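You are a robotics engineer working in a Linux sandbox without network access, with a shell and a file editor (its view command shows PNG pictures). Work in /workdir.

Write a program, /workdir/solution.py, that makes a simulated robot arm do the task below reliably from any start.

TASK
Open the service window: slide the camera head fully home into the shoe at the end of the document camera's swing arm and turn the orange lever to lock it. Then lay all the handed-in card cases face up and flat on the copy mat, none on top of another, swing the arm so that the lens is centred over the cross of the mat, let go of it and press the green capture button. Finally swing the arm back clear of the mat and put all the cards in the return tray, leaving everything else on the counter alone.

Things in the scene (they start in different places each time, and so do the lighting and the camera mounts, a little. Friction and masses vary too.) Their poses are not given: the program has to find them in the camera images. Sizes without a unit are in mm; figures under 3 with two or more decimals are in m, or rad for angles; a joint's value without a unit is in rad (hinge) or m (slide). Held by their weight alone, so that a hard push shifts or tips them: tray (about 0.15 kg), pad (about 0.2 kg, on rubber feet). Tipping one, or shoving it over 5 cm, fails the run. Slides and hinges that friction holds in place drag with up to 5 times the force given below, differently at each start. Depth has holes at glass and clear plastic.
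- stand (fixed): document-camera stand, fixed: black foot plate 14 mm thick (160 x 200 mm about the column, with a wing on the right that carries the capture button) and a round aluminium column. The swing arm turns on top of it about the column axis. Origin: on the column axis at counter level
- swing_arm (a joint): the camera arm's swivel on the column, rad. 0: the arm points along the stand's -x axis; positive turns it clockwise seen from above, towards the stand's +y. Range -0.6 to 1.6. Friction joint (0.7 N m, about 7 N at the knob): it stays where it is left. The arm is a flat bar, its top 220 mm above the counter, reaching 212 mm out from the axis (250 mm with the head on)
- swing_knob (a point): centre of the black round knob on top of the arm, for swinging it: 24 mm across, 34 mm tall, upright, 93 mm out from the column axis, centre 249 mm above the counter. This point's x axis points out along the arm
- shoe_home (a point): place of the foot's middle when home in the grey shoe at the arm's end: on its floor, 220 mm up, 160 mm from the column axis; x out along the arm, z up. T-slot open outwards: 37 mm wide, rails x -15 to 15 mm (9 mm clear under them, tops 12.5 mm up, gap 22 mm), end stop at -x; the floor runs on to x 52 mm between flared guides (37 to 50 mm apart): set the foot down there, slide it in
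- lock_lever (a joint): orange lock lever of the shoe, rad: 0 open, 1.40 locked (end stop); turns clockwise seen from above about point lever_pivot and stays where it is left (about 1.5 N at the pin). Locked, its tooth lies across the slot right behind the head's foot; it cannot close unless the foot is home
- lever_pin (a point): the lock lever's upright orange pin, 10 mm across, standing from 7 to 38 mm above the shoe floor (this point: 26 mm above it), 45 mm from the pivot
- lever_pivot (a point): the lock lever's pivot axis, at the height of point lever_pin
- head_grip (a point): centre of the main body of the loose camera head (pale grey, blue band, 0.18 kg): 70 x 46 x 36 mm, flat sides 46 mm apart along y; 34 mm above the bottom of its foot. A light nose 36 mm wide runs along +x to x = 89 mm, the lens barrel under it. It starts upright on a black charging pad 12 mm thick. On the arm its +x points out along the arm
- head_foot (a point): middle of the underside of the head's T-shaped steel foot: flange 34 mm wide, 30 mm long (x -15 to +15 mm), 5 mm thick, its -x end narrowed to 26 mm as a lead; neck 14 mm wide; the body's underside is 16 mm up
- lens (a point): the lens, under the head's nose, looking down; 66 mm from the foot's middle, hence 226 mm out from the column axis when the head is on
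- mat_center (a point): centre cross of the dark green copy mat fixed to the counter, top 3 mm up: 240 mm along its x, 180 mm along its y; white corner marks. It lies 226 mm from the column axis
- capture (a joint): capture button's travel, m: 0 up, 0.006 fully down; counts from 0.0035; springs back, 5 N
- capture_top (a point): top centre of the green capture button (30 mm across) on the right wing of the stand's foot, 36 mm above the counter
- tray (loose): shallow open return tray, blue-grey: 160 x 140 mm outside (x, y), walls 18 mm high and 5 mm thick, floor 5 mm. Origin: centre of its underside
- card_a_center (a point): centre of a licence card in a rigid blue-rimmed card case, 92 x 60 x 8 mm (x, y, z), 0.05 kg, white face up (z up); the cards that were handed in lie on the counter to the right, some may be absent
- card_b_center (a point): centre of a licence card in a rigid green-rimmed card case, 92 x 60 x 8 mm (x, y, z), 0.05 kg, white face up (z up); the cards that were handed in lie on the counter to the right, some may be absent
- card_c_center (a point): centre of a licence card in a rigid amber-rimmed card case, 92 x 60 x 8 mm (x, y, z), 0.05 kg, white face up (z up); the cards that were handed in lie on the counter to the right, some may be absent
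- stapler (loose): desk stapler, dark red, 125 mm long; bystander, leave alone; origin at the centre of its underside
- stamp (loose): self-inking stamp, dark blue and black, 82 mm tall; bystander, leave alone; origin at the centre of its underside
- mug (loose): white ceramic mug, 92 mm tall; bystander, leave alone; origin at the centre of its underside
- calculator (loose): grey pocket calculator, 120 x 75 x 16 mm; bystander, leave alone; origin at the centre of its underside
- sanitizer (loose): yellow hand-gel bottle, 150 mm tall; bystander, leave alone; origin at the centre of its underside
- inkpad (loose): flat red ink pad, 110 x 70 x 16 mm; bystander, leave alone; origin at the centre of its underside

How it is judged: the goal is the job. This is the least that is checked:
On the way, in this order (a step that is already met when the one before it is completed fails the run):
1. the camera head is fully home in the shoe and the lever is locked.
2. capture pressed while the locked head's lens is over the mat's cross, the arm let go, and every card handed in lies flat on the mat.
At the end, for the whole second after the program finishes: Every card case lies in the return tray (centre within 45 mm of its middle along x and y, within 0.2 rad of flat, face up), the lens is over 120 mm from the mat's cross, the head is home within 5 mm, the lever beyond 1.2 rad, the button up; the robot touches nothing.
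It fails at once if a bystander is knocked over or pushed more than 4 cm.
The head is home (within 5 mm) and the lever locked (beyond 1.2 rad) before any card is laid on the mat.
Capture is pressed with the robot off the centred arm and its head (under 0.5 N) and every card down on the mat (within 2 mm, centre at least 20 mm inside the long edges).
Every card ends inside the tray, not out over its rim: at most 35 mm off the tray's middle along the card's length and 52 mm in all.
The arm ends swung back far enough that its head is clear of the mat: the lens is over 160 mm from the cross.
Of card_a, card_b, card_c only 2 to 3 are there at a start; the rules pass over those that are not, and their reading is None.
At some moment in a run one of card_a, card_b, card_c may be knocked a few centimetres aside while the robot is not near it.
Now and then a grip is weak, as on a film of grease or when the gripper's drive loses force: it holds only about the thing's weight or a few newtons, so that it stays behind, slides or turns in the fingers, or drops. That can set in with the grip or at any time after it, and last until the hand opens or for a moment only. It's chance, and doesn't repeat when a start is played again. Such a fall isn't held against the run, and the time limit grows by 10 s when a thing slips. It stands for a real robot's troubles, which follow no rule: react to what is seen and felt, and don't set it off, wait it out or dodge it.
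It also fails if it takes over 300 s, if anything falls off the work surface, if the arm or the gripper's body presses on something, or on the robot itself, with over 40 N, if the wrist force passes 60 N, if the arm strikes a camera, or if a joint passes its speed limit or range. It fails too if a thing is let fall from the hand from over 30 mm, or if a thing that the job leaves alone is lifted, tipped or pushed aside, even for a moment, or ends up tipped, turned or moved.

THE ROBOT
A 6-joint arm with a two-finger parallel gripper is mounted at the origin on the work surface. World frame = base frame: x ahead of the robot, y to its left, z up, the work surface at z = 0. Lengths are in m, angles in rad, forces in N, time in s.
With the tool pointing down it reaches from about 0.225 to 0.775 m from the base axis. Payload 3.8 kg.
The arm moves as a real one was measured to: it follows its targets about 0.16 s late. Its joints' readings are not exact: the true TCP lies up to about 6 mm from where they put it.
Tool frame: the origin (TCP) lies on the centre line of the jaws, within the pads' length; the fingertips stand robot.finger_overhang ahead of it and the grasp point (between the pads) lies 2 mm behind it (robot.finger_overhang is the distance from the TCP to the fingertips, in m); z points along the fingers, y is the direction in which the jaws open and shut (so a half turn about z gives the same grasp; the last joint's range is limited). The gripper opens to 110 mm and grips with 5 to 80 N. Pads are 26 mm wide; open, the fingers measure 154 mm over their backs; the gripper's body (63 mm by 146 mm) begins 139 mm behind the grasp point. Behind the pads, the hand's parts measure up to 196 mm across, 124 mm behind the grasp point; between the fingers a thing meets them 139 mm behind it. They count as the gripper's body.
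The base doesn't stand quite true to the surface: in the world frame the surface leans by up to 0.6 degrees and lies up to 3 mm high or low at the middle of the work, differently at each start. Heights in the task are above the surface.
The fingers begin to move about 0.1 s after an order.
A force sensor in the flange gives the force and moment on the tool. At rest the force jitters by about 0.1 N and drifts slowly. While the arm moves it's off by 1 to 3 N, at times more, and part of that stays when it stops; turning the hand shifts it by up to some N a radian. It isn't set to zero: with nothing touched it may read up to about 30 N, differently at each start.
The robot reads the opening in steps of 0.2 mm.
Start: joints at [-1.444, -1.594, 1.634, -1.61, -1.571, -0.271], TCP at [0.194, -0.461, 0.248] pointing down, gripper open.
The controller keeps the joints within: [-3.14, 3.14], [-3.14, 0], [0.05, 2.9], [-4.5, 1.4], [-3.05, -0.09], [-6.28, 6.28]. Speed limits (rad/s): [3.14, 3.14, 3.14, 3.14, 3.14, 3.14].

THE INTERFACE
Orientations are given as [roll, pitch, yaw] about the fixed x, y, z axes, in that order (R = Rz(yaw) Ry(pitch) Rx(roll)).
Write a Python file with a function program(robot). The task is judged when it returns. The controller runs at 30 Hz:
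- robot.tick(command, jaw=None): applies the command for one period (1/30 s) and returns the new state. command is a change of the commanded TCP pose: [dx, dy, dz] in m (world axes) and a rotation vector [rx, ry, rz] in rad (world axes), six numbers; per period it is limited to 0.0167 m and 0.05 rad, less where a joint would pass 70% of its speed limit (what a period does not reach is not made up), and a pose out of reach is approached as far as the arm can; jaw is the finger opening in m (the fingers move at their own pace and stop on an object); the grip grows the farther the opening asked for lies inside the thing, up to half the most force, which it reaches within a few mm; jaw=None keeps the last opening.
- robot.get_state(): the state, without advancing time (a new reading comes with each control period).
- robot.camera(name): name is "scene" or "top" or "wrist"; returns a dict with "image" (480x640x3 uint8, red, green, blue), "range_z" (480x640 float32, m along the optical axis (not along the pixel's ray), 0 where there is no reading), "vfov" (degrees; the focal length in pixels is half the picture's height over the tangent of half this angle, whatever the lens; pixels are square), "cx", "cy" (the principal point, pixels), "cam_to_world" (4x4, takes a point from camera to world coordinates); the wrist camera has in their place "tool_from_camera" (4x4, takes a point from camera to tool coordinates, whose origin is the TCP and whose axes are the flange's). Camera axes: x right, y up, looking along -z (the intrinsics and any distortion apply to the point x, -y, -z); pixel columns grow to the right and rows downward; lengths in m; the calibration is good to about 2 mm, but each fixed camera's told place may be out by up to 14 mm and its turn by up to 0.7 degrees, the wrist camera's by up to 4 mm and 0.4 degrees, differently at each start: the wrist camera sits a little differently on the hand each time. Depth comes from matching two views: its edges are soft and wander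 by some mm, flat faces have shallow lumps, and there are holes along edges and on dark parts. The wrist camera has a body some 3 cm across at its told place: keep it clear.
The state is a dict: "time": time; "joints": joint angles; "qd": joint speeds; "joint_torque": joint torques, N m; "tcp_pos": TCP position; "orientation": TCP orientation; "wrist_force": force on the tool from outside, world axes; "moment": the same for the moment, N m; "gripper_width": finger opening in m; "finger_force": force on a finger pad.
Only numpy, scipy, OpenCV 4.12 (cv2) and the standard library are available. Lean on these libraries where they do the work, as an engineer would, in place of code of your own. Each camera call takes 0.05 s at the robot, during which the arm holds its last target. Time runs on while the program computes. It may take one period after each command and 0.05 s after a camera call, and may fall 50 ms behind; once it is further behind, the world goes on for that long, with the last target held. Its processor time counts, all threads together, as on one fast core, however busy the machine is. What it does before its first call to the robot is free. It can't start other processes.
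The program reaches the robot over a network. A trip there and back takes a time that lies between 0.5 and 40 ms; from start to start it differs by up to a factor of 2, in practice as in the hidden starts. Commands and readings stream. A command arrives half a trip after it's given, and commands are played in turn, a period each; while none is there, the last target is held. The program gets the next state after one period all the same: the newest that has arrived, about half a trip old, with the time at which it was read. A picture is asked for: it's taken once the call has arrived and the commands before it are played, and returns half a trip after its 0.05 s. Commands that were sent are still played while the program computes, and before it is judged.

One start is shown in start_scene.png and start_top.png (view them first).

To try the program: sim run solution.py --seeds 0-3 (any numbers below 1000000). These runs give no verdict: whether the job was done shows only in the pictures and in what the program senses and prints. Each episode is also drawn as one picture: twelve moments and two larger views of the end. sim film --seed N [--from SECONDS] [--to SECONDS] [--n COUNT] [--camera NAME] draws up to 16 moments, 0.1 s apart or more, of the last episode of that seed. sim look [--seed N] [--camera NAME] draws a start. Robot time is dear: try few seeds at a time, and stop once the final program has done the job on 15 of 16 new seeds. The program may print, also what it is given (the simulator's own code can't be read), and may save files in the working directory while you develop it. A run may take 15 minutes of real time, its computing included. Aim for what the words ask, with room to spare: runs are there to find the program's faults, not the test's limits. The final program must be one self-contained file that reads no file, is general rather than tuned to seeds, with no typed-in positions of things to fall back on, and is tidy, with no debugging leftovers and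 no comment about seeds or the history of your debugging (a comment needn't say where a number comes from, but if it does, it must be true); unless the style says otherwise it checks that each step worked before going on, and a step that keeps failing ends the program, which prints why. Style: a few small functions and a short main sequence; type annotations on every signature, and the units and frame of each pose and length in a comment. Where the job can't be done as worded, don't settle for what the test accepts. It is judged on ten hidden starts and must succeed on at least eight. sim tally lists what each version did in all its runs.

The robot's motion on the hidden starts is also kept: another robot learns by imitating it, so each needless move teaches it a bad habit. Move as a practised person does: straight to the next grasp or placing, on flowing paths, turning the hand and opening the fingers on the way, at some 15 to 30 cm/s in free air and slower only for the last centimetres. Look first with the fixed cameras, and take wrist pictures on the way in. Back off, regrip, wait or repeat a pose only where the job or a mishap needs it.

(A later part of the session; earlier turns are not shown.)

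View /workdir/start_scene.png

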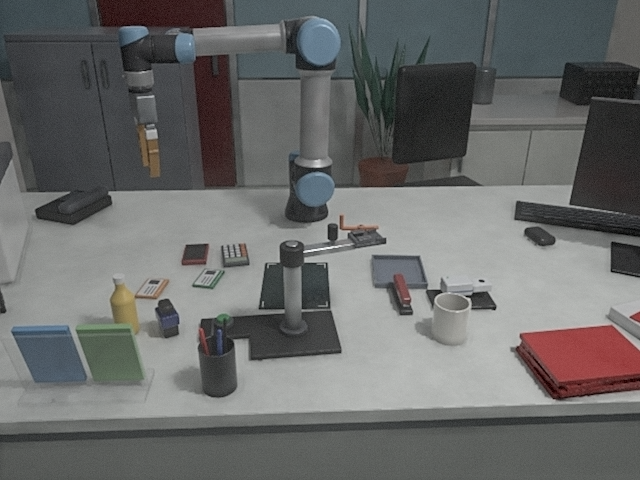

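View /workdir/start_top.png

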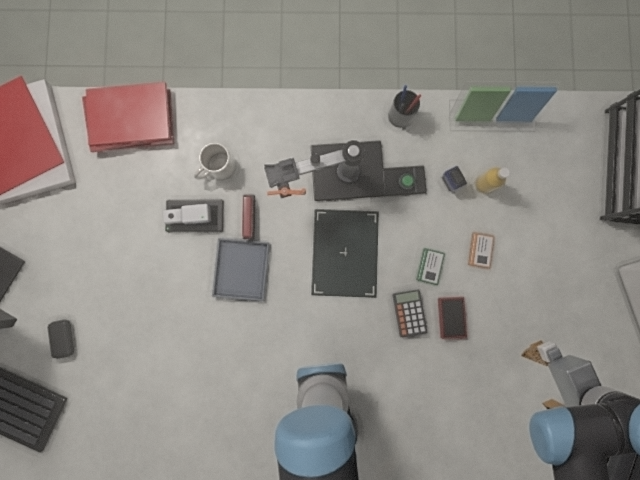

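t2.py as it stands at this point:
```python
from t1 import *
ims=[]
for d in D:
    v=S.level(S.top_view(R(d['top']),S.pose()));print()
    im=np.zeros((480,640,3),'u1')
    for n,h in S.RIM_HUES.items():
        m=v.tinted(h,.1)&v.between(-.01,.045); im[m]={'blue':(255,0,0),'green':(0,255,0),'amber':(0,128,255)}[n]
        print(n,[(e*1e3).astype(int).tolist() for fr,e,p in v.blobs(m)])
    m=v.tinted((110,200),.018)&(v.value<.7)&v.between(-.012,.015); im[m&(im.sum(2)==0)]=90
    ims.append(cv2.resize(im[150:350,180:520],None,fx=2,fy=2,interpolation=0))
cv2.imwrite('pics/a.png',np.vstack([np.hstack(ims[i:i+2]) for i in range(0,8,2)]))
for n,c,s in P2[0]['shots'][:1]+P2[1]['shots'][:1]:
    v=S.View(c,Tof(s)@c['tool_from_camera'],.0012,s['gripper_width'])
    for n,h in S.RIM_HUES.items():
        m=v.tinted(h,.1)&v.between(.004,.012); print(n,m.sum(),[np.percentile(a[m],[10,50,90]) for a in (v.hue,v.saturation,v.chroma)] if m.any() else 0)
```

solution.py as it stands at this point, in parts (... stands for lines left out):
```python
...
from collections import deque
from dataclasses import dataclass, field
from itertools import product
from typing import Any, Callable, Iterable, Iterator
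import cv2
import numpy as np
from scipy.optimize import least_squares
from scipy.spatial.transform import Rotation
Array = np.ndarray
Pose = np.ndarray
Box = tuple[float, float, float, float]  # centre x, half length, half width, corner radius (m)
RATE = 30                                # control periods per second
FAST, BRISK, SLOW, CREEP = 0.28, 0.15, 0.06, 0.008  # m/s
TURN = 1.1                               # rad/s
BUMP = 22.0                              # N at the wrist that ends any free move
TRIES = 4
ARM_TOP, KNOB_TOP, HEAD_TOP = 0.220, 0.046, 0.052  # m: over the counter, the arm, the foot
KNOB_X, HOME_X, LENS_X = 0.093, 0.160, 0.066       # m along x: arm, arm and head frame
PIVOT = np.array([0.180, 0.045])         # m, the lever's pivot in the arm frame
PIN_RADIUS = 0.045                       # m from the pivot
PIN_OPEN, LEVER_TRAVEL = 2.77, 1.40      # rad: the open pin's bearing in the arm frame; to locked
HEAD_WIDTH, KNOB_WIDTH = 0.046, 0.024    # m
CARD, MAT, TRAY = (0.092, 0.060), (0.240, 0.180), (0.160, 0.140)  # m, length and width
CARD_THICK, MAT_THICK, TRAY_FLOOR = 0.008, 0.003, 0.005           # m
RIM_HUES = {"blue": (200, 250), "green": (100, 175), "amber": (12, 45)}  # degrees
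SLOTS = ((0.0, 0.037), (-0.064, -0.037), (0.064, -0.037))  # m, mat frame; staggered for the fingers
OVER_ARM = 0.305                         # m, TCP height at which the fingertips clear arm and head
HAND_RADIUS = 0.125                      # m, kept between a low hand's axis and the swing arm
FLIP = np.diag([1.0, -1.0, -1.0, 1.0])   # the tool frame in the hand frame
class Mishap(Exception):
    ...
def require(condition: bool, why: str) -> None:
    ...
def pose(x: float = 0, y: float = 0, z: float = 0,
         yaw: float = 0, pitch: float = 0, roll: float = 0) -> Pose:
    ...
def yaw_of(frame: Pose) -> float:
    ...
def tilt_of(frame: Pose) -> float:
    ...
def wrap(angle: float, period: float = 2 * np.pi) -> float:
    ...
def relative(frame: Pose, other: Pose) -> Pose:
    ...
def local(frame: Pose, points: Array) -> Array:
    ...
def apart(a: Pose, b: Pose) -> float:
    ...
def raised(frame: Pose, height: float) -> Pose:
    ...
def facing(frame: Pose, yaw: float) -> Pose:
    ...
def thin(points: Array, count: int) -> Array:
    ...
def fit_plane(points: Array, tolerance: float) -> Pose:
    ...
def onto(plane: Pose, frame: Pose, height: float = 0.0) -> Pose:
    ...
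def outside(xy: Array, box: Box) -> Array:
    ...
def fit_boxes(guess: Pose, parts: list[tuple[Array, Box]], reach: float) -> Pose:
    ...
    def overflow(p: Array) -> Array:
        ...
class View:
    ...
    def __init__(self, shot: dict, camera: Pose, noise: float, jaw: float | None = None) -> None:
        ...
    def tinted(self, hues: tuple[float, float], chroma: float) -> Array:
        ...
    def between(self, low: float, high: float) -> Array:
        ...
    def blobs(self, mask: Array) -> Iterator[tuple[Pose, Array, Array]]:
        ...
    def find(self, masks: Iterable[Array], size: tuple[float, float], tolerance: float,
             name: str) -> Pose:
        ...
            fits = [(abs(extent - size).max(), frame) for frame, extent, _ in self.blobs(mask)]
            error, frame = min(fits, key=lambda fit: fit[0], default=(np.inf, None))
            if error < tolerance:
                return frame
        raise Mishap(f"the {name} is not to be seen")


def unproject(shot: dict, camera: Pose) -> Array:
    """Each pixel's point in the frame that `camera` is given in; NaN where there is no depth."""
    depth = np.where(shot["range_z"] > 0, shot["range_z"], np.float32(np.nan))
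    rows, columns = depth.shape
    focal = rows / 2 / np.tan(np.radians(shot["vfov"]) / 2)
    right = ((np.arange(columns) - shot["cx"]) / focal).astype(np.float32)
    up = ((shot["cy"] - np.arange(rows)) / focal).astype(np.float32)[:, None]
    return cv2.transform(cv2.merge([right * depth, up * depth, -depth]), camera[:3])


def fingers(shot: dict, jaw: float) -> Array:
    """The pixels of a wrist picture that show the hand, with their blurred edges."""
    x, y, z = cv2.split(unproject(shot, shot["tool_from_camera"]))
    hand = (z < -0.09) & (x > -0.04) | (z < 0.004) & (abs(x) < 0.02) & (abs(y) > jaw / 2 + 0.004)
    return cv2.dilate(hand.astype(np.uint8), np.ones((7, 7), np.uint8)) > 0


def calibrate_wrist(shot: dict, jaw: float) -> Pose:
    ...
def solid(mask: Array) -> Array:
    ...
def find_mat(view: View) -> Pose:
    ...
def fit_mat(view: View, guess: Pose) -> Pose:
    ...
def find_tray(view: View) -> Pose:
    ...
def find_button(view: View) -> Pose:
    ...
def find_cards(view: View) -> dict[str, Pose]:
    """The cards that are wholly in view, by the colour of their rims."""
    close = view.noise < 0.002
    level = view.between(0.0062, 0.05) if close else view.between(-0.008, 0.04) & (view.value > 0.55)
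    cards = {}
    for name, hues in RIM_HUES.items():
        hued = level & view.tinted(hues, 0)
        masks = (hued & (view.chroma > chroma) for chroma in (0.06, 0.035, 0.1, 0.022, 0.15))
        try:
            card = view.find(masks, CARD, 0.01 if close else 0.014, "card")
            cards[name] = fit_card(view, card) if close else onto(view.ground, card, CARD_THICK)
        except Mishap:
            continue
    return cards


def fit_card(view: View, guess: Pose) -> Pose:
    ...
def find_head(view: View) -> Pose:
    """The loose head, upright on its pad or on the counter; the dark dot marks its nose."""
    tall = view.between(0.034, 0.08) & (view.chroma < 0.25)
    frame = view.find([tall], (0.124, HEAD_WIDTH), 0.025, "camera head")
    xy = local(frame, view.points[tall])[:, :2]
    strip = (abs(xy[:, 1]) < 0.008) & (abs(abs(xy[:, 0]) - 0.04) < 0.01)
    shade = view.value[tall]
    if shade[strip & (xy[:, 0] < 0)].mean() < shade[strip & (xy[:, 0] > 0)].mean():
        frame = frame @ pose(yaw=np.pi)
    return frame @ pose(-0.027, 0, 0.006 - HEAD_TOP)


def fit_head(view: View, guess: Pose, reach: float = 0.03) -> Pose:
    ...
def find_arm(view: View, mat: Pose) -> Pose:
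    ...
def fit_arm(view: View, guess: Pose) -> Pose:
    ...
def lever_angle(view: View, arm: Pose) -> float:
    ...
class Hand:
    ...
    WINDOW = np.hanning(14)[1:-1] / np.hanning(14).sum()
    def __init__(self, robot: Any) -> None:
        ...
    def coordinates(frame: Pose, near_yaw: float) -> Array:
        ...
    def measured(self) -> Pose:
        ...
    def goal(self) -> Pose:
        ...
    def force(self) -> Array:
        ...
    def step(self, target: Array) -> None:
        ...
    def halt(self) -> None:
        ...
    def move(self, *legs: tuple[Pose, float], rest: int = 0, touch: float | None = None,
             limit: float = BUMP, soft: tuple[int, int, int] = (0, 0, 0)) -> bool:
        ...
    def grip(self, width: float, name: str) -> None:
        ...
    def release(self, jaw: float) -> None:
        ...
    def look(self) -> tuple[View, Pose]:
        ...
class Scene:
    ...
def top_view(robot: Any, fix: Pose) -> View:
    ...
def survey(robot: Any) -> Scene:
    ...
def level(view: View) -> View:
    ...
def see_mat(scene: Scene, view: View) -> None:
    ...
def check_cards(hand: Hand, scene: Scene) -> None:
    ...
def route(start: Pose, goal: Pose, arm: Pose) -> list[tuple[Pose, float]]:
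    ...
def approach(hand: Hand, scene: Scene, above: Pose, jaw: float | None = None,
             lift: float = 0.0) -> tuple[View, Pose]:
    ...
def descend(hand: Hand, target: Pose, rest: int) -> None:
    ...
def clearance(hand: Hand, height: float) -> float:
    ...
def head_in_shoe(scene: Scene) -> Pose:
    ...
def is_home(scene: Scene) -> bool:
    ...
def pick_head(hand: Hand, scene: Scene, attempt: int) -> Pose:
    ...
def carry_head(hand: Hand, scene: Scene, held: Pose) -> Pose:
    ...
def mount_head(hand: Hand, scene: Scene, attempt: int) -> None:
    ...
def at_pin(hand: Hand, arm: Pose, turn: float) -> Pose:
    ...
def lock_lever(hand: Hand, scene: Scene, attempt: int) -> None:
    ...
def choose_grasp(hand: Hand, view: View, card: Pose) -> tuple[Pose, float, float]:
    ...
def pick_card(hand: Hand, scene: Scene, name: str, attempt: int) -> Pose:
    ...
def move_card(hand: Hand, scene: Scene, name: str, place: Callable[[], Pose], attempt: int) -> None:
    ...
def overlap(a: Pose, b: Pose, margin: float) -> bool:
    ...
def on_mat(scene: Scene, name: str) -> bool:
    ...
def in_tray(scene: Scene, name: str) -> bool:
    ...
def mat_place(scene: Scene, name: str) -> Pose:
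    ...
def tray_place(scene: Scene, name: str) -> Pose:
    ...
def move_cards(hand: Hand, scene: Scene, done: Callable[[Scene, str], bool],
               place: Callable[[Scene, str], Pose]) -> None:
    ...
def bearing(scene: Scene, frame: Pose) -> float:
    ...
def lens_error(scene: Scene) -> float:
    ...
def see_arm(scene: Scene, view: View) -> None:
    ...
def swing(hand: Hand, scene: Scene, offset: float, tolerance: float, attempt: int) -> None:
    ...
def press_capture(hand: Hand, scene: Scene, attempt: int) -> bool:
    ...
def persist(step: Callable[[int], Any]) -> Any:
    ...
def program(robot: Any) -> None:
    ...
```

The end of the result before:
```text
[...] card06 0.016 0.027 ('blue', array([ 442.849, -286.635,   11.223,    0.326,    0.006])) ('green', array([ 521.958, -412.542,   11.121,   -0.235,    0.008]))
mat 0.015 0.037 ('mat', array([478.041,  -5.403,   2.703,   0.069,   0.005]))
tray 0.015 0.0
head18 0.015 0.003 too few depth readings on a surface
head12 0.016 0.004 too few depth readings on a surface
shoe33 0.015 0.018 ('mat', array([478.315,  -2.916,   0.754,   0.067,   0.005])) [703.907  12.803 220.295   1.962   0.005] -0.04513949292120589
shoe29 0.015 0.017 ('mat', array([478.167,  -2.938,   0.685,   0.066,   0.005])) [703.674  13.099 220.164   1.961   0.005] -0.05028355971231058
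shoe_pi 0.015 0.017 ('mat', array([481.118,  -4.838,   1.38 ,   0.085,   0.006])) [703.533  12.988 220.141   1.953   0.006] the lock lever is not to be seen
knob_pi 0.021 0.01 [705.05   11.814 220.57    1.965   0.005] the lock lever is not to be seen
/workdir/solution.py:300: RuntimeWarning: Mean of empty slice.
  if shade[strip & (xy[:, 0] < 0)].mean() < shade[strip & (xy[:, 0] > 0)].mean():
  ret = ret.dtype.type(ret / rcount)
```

```bash
cd /workdir; python3 - <<'E'
s=open('solution.py').read()
def rep(a,b):
    global s
    assert s.count(a)==1,a
    s=s.replace(a,b)
a=s.index('    def blobs');b=s.index('def unproject')
s=s[:a]+'''    def blobs(self, mask: Array, core: Array | None = None) -> Iterator[tuple[Pose, Array, Array]]:
        """Each patch's bounding rectangle (pose; length and width) and world points.

        If `core` is given, only patches that hold some of its pixels count.
        """
        closed = cv2.morphologyEx(mask.view(np.uint8), cv2.MORPH_CLOSE, np.ones((3, 3), np.uint8))
        _, labels, stats, _ = cv2.connectedComponentsWithStats(closed)
        for label in np.flatnonzero(stats[1:, cv2.CC_STAT_AREA] > 40) + 1:
            u, v, width, height = stats[label, :4]
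            window = np.s_[v:v + height, u:u + width]
            patch = (labels[window] == label) & mask[window]
            if core is not None and core[window][patch].sum() < 10:
                continue
            points = self.points[window][patch]
            flat = local(self.ground, points)
            centre, size, angle = cv2.minAreaRect(flat[:, :2] * 1000)
            yaw = wrap(np.radians(angle + 90 * (size[1] > size[0])), np.pi)
            frame = self.ground @ pose(*np.divide(centre, 1000), np.median(flat[:, 2]), yaw)
            yield frame, np.sort(size)[::-1] / 1000, points

    def find(self, masks: Iterable[Array], size: tuple[float, float], tolerance: float,
             name: str, core: Array | None = None) -> Pose:
        """The patch that best matches `size` (m), trying masks until one is well within `tolerance`."""
        best, error = None, tolerance
        for mask in masks:
            for frame, extent, _ in self.blobs(mask, core):
                if abs(extent - size).max() < error:
                    best, error = frame, abs(extent - size).max()
            if error < tolerance / 2:
                break
        require(best is not None, f"the {name} is not to be seen")
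        return best


'''+s[b:]
rep('''        masks = (hued & (view.chroma > chroma) for chroma in (0.06, 0.035, 0.1, 0.022, 0.15))
        try:
            card = view.find(masks, CARD, 0.01 if close else 0.014, "card")
''','''        band = hued & (view.chroma > 0.055)
        if not band.any():
            continue
        masks = (hued & (view.chroma > chroma) for chroma in (0.06, 0.035, 0.1, 0.022, 0.15))
        try:
            card = view.find(masks, CARD, 0.01 if close else 0.014, "card", band)
''')
rep('''    frame = view.find([tall], (0.124, HEAD_WIDTH), 0.025, "camera head")''','''    masks = (tall & (view.value > pale) for pale in (0.8, 0.6, 0.45))
    frame = view.find(masks, (0.124, HEAD_WIDTH), 0.018, "camera head")''')
rep("(z < 0.004) & (abs(x) < 0.02) & (abs(y) > jaw / 2 + 0.004)","(z < 0.017) & (abs(x) < 0.02) & (abs(y) > jaw / 2 + 0.001)")
open('solution.py','w').write(s)
E
cat >> t1.py <<'E'
        if n in('shoe33','shoe29'):
            m=v.between(.225,.24)&(v.value>.7)&(v.chroma<.25);q=S.local(a,v.points[m]);q=q[np.linalg.norm(q[:,:2]-S.PIVOT,axis=1)<.006];print('   screw',q.mean(0)*1e3,len(q))
            m=v.between(.25,.27)&v.tinted((10,35),.15);q=S.local(a,v.points[m]);print('   pin',np.median(q,0)*1e3,len(q))
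        if n=='card06':
            cv2.imwrite('pics/a.png',np.hstack([np.where((v.between(.0062,.05)&v.tinted((12,45),.06))[...,None],255,c['image'][...,::-1]),np.where(np.isnan(v.height)[...,None],255,c['image'][...,::-1])])) if o is P2[0] else 0
E
OMP_NUM_THREADS=1 OPENBLAS_NUM_THREADS=1 python3 t1.py | sed 's/array//g;s/  */ /g' | grep -v "^0.[0-9]* mat" | cut -c1-260
```

View /workdir/pics/a.png

```text
 arm [694.651 26.742 220. 1.971 0. ] head [566.649 413.626 13.242 1.326 0. ] col-mat 0.22963342548209206 1.2347241596256493 {'blue': ([ 427.343, -267.306, 0.309]), 'green': ([ 510.655, -393.571, -0.178]), 'amber': ([ 571.978, -265.489, 0.083])}
 arm [670.632 -28.047 220. 1.705 0. ] head [577.99 363.97 11.623 1.688 0. ] col-mat 0.22632235658161132 1.2446516177050009 {'blue': ([ 446.711, -404.14 , 0.088]), 'green': ([ 420.72 , -284.777, 0.278])}
 arm [733.834 -46.846 220. 2.053 0. ] head [601.211 386.394 12.004 1.15 0. ] col-mat 0.2297255149106709 1.2473260786830438 {'green': ([ 599.452, -274.952, 0.262]), 'amber': ([ 465.582, -264.771, 0.05 ])}
 arm [698.41 4.308 220. 2.06 0. ] head [584.202 342.948 10.356 1.256 0. ] col-mat 0.23097228461223973 1.1079811389159435 {'blue': ([ 435.39 , -296.182, -0.35 ]), 'green': ([ 480.256, -417.338, 0.054])}
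 arm [716.376 -53.213 220. 1.808 0. ] head [597.076 398.544 10.245 1.541 0. ] col-mat 0.22502391796247467 1.3525457803588479 {'blue': ([ 493.665, -418.644, 0.033]), 'green': ([ 454.466, -285.436, -0.09 ]), 'amber': ([ 566.573, -287.959, 0.192])}
 arm [711.167 -23.484 220. 1.98 0. ] head [584.395 403.408 12.669 1.58 0. ] col-mat 0.22706678223926263 1.3277009421104053 {'blue': ([ 452.8 , -389.334, 0.14 ]), 'green': ([ 561.589, -281.98 , -0.237])}
 arm [729.39 7.581 220. 1.754 0. ] head [611.878 369.257 13.13 1.259 0. ] col-mat 0.22748906770629704 1.19064288777143 {'green': ([ 465.091, -263.304, 0.323]), 'amber': ([ 469.868, -410.804, 0.177])}
 arm [695.565 -8.675 220. 1.872 0. ] head [597.985 410.35 11.705 1.284 0. ] col-mat 0.2224118982377945 1.116620089148482 {'blue': ([ 450.368, -285.349, 0.134]), 'green': ([ 583.567, -272.635, -0.2 ]), 'amber': ([ 516.151, -410.42 , -0.284])}
 arm [707.329 -0.45 220. 1.802 0. ] head [608.11 404.896 11.668 1.611 0. ] col-mat 0.22615170962472508 1.1923289006648825 {'blue': ([ 584.13 , -275.503, 0.317]), 'green': ([ 507.339, -414.947, -0.165])}
 arm [702.253 -46.158 220. 1.808 0. ] head [558.785 382.557 10.462 1.264 0. ] col-mat 0.22816452026153838 1.3380459574900017 {'blue': ([ 427.25 , -270.842, 0.283]), 'amber': ([ 495.809, -404.217, 0.09 ])}
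 arm [698.307 -44.575 220. 1.977 0. ] head [585.093 349.467 12.111 1.354 0. ] col-mat 0.23005160949607065 1.246144238880341 {'green': ([ 562.068, -290.794, 0.109]), 'amber': ([ 481.176, -436.313, 0.165])}
 arm [714.586 -60.166 220. 1.958 0. ] head [868.806 783.742 -9.602 0.44 0. ] col-mat 0.22464662407487365 1.2733336837699887 {'blue': ([ 596.493, -275.038, 0.092]), 'green': ([ 464.337, -292.713, 0.311]), 'amber': ([ 492.832, -413.155, -0.11 ])}
 arm [699.808 -7.976 220. 1.813 0. ] head [566.486 373.378 12.284 1.83 0. ] col-mat 0.22715249842793442 1.2564403499329606 {'blue': ([ 278.408, -207.532, -0.096]), 'amber': ([ 569.237, -281.489, -0.037])}
 arm [705.039 17.507 220. 1.848 0. ] head [603.773 410.099 13.37 1.504 0. ] col-mat 0.2225780412674535 1.212442458353974 {'green': ([ 512.082, -395.149, -0.016]), 'amber': ([ 590.534, -270.865, -0.193])}
 arm [683.229 -58.411 220. 1.864 0. ] head [573.466 358.1 11.094 1.427 0. ] col-mat 0.22408922176288532 1.2085864450626473 {'blue': ([ 500.044, -425.694, 0.31 ]), 'green': ([ 580.363, -297.239, -0.332]), 'amber': ([ 460.192, -301.333, 0.118])}
 arm [692.844 -25.552 220. 1.876 0. ] head [609.495 368.92 11.863 1.676 0. ] col-mat 0.22746558742919182 1.163776931567774 {'blue': ([ 286.822, -212.014, 0.252]), 'green': ([ 593.02 , -294.939, 0.287]), 'amber': ([ 457.32 , -285.51 , 0.292])}
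 arm [713.599 -25.759 220. 1.724 0. ] head [576.959 404.846 12.206 1.55 0. ] col-mat 0.2307957110310052 1.251725145943539 {'blue': ([ 452.075, -407.068, 0.006]), 'green': ([ 445.5 , -277.24, -0.11]), 'amber': ([ 561.683, -283.507, 0.282])}
 arm [703.742 -45.799 220. 1.858 0. ] head [570.445 353.033 9.906 1.128 0. ] col-mat 0.23025968400846078 1.2156129398952595 {'blue': ([ 576.073, -301.708, 0.196]), 'green': ([ 480.076, -417.776, -0.269]), 'amber': ([ 432.107, -298.824, -0.038])}
 arm [712.679 -7.96 220. 1.948 0. ] head [599.026 393.062 10.526 1.484 0. ] col-mat 0.22698632228455748 0.9980795187232897 {'blue': ([ 581.417, -290.517, 0.074]), 'green': ([ 445.406, -404.315, 0.23 ])}
 arm [702.292 -2.065 220. 1.784 0. ] head [585.903 357.865 11.6 1.453 0. ] col-mat 0.22315917968157997 1.3986625155172525 {'blue': ([ 579.548, -272.461, 0.081]), 'green': ([ 489.607, -414.305, 0.066])}
top arm [692.844 -25.552 220. 1.876 0. ] head [609.495 368.92 11.863 1.676 0. ] mat [466.563 -2.365 0. -0.086 0. ]
card15 0.014 0.014 ('green', ([ 592.121, -294.836, 10.855, 0.294, 0.011])) ('amber', ([ 457.976, -287.588, 10.402, 0.327, 0.013]))
card06 0.017 0.031 ('amber', ([ 457.134, -288.802, 10.546, 0.338, 0.012]))
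mat 0.015 0.037 ('mat', ([461.55 , -1.688, 3.519, -0.082, 0.013]))
tray 0.015 0.0
head18 0.014 0.016 [596.869 370.542 18.393 1.656 0.009] [597.737 374.859 23.655 1.66 0.015]
head12 0.014 0.018 [597.584 370.416 18.575 1.66 0.019] [597.215 376.253 24.05 1.676 0.015]
shoe33 0.014 0.015 ('mat', ([462.737, -0.008, -0.249, -0.082, 0.015])) [686.379 -18.336 222.842 1.886 0.015] -0.030316973997347674
 screw [180.007 46.598 11.642] 65
 pin [136.547 60.682 36.86 ] 115
shoe29 0.015 0.014 ('mat', ([462.281, 0.13 , -0.013, -0.078, 0.015])) [686.618 -18.436 223.081 1.889 0.015] -0.04065994062711109
 screw [180.467 46.586 11.752] 86
 pin [137.957 60.39 36.954] 176
shoe_pi 0.016 0.01 ('mat', ([466.562, -2.367, 0.135, -0.086, 0.015])) [685.767 -17.816 221.926 1.882 0.015] the lock lever is not to be seen
knob_pi 0.015 0.009 [685.276 -18.364 222.624 1.868 0.014] the lock lever is not to be seen
top arm [694.651 26.742 220. 1.971 0. ] head [566.649 413.626 13.242 1.326 0. ] mat [465.487 12.063 0. 0.066 0. ]
card15 0.014 0.023 ('blue', ([ 442.613, -286.959, 11.551, 0.324, 0.013])) ('green', ([ 521.787, -412.613, 11.38 , -0.231, 0.006])) ('amber', ([ 585.119, -284.886, 10.944, 0.097, 0.006]))
card06 0.015 0.027 ('blue', ([ 442.774, -286.817, 11.286, 0.327, 0.009])) ('green', ([ 521.67 , -412.712, 11.055, -0.237, 0.007]))
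mat 0.015 0.031 ('mat', ([478.006, -5.582, 2.661, 0.07 , 0.004]))
tray 0.015 0.0
head18 0.015 0.017 [577.21 396.068 14.13 1.352 0.014] [575.068 400.763 19.425 1.346 0.005]
head12 0.014 0.02 [576.436 394.995 13.93 1.333 0.004] [574.683 400.894 19.19 1.338 0.006]
shoe33 0.016 0.018 ('mat', ([478.475, -2.877, 0.886, 0.066, 0.004])) [704.02 12.831 220.379 1.963 0.004] -0.04435166926030831
 screw [179.827 45.518 11.936] 69
 pin [136.692 59.406 36.56 ] 84
shoe29 0.014 0.016 ('mat', ([478.308, -2.814, 0.879, 0.064, 0.004])) [703.687 13.105 220.238 1.961 0.004] -0.04892827143868628
 screw [179.609 45.914 11.547] 97
 pin [136.885 59.776 36.884] 151
shoe_pi 0.015 0.016 ('mat', ([481.118, -4.838, 1.38 , 0.085, 0.006])) [703.525 12.984 220.141 1.953 0.006] the lock lever is not to be seen
knob_pi 0.014 0.008 [705.05 11.814 220.57 1.965 0.005] the lock lever is not to be seen
```

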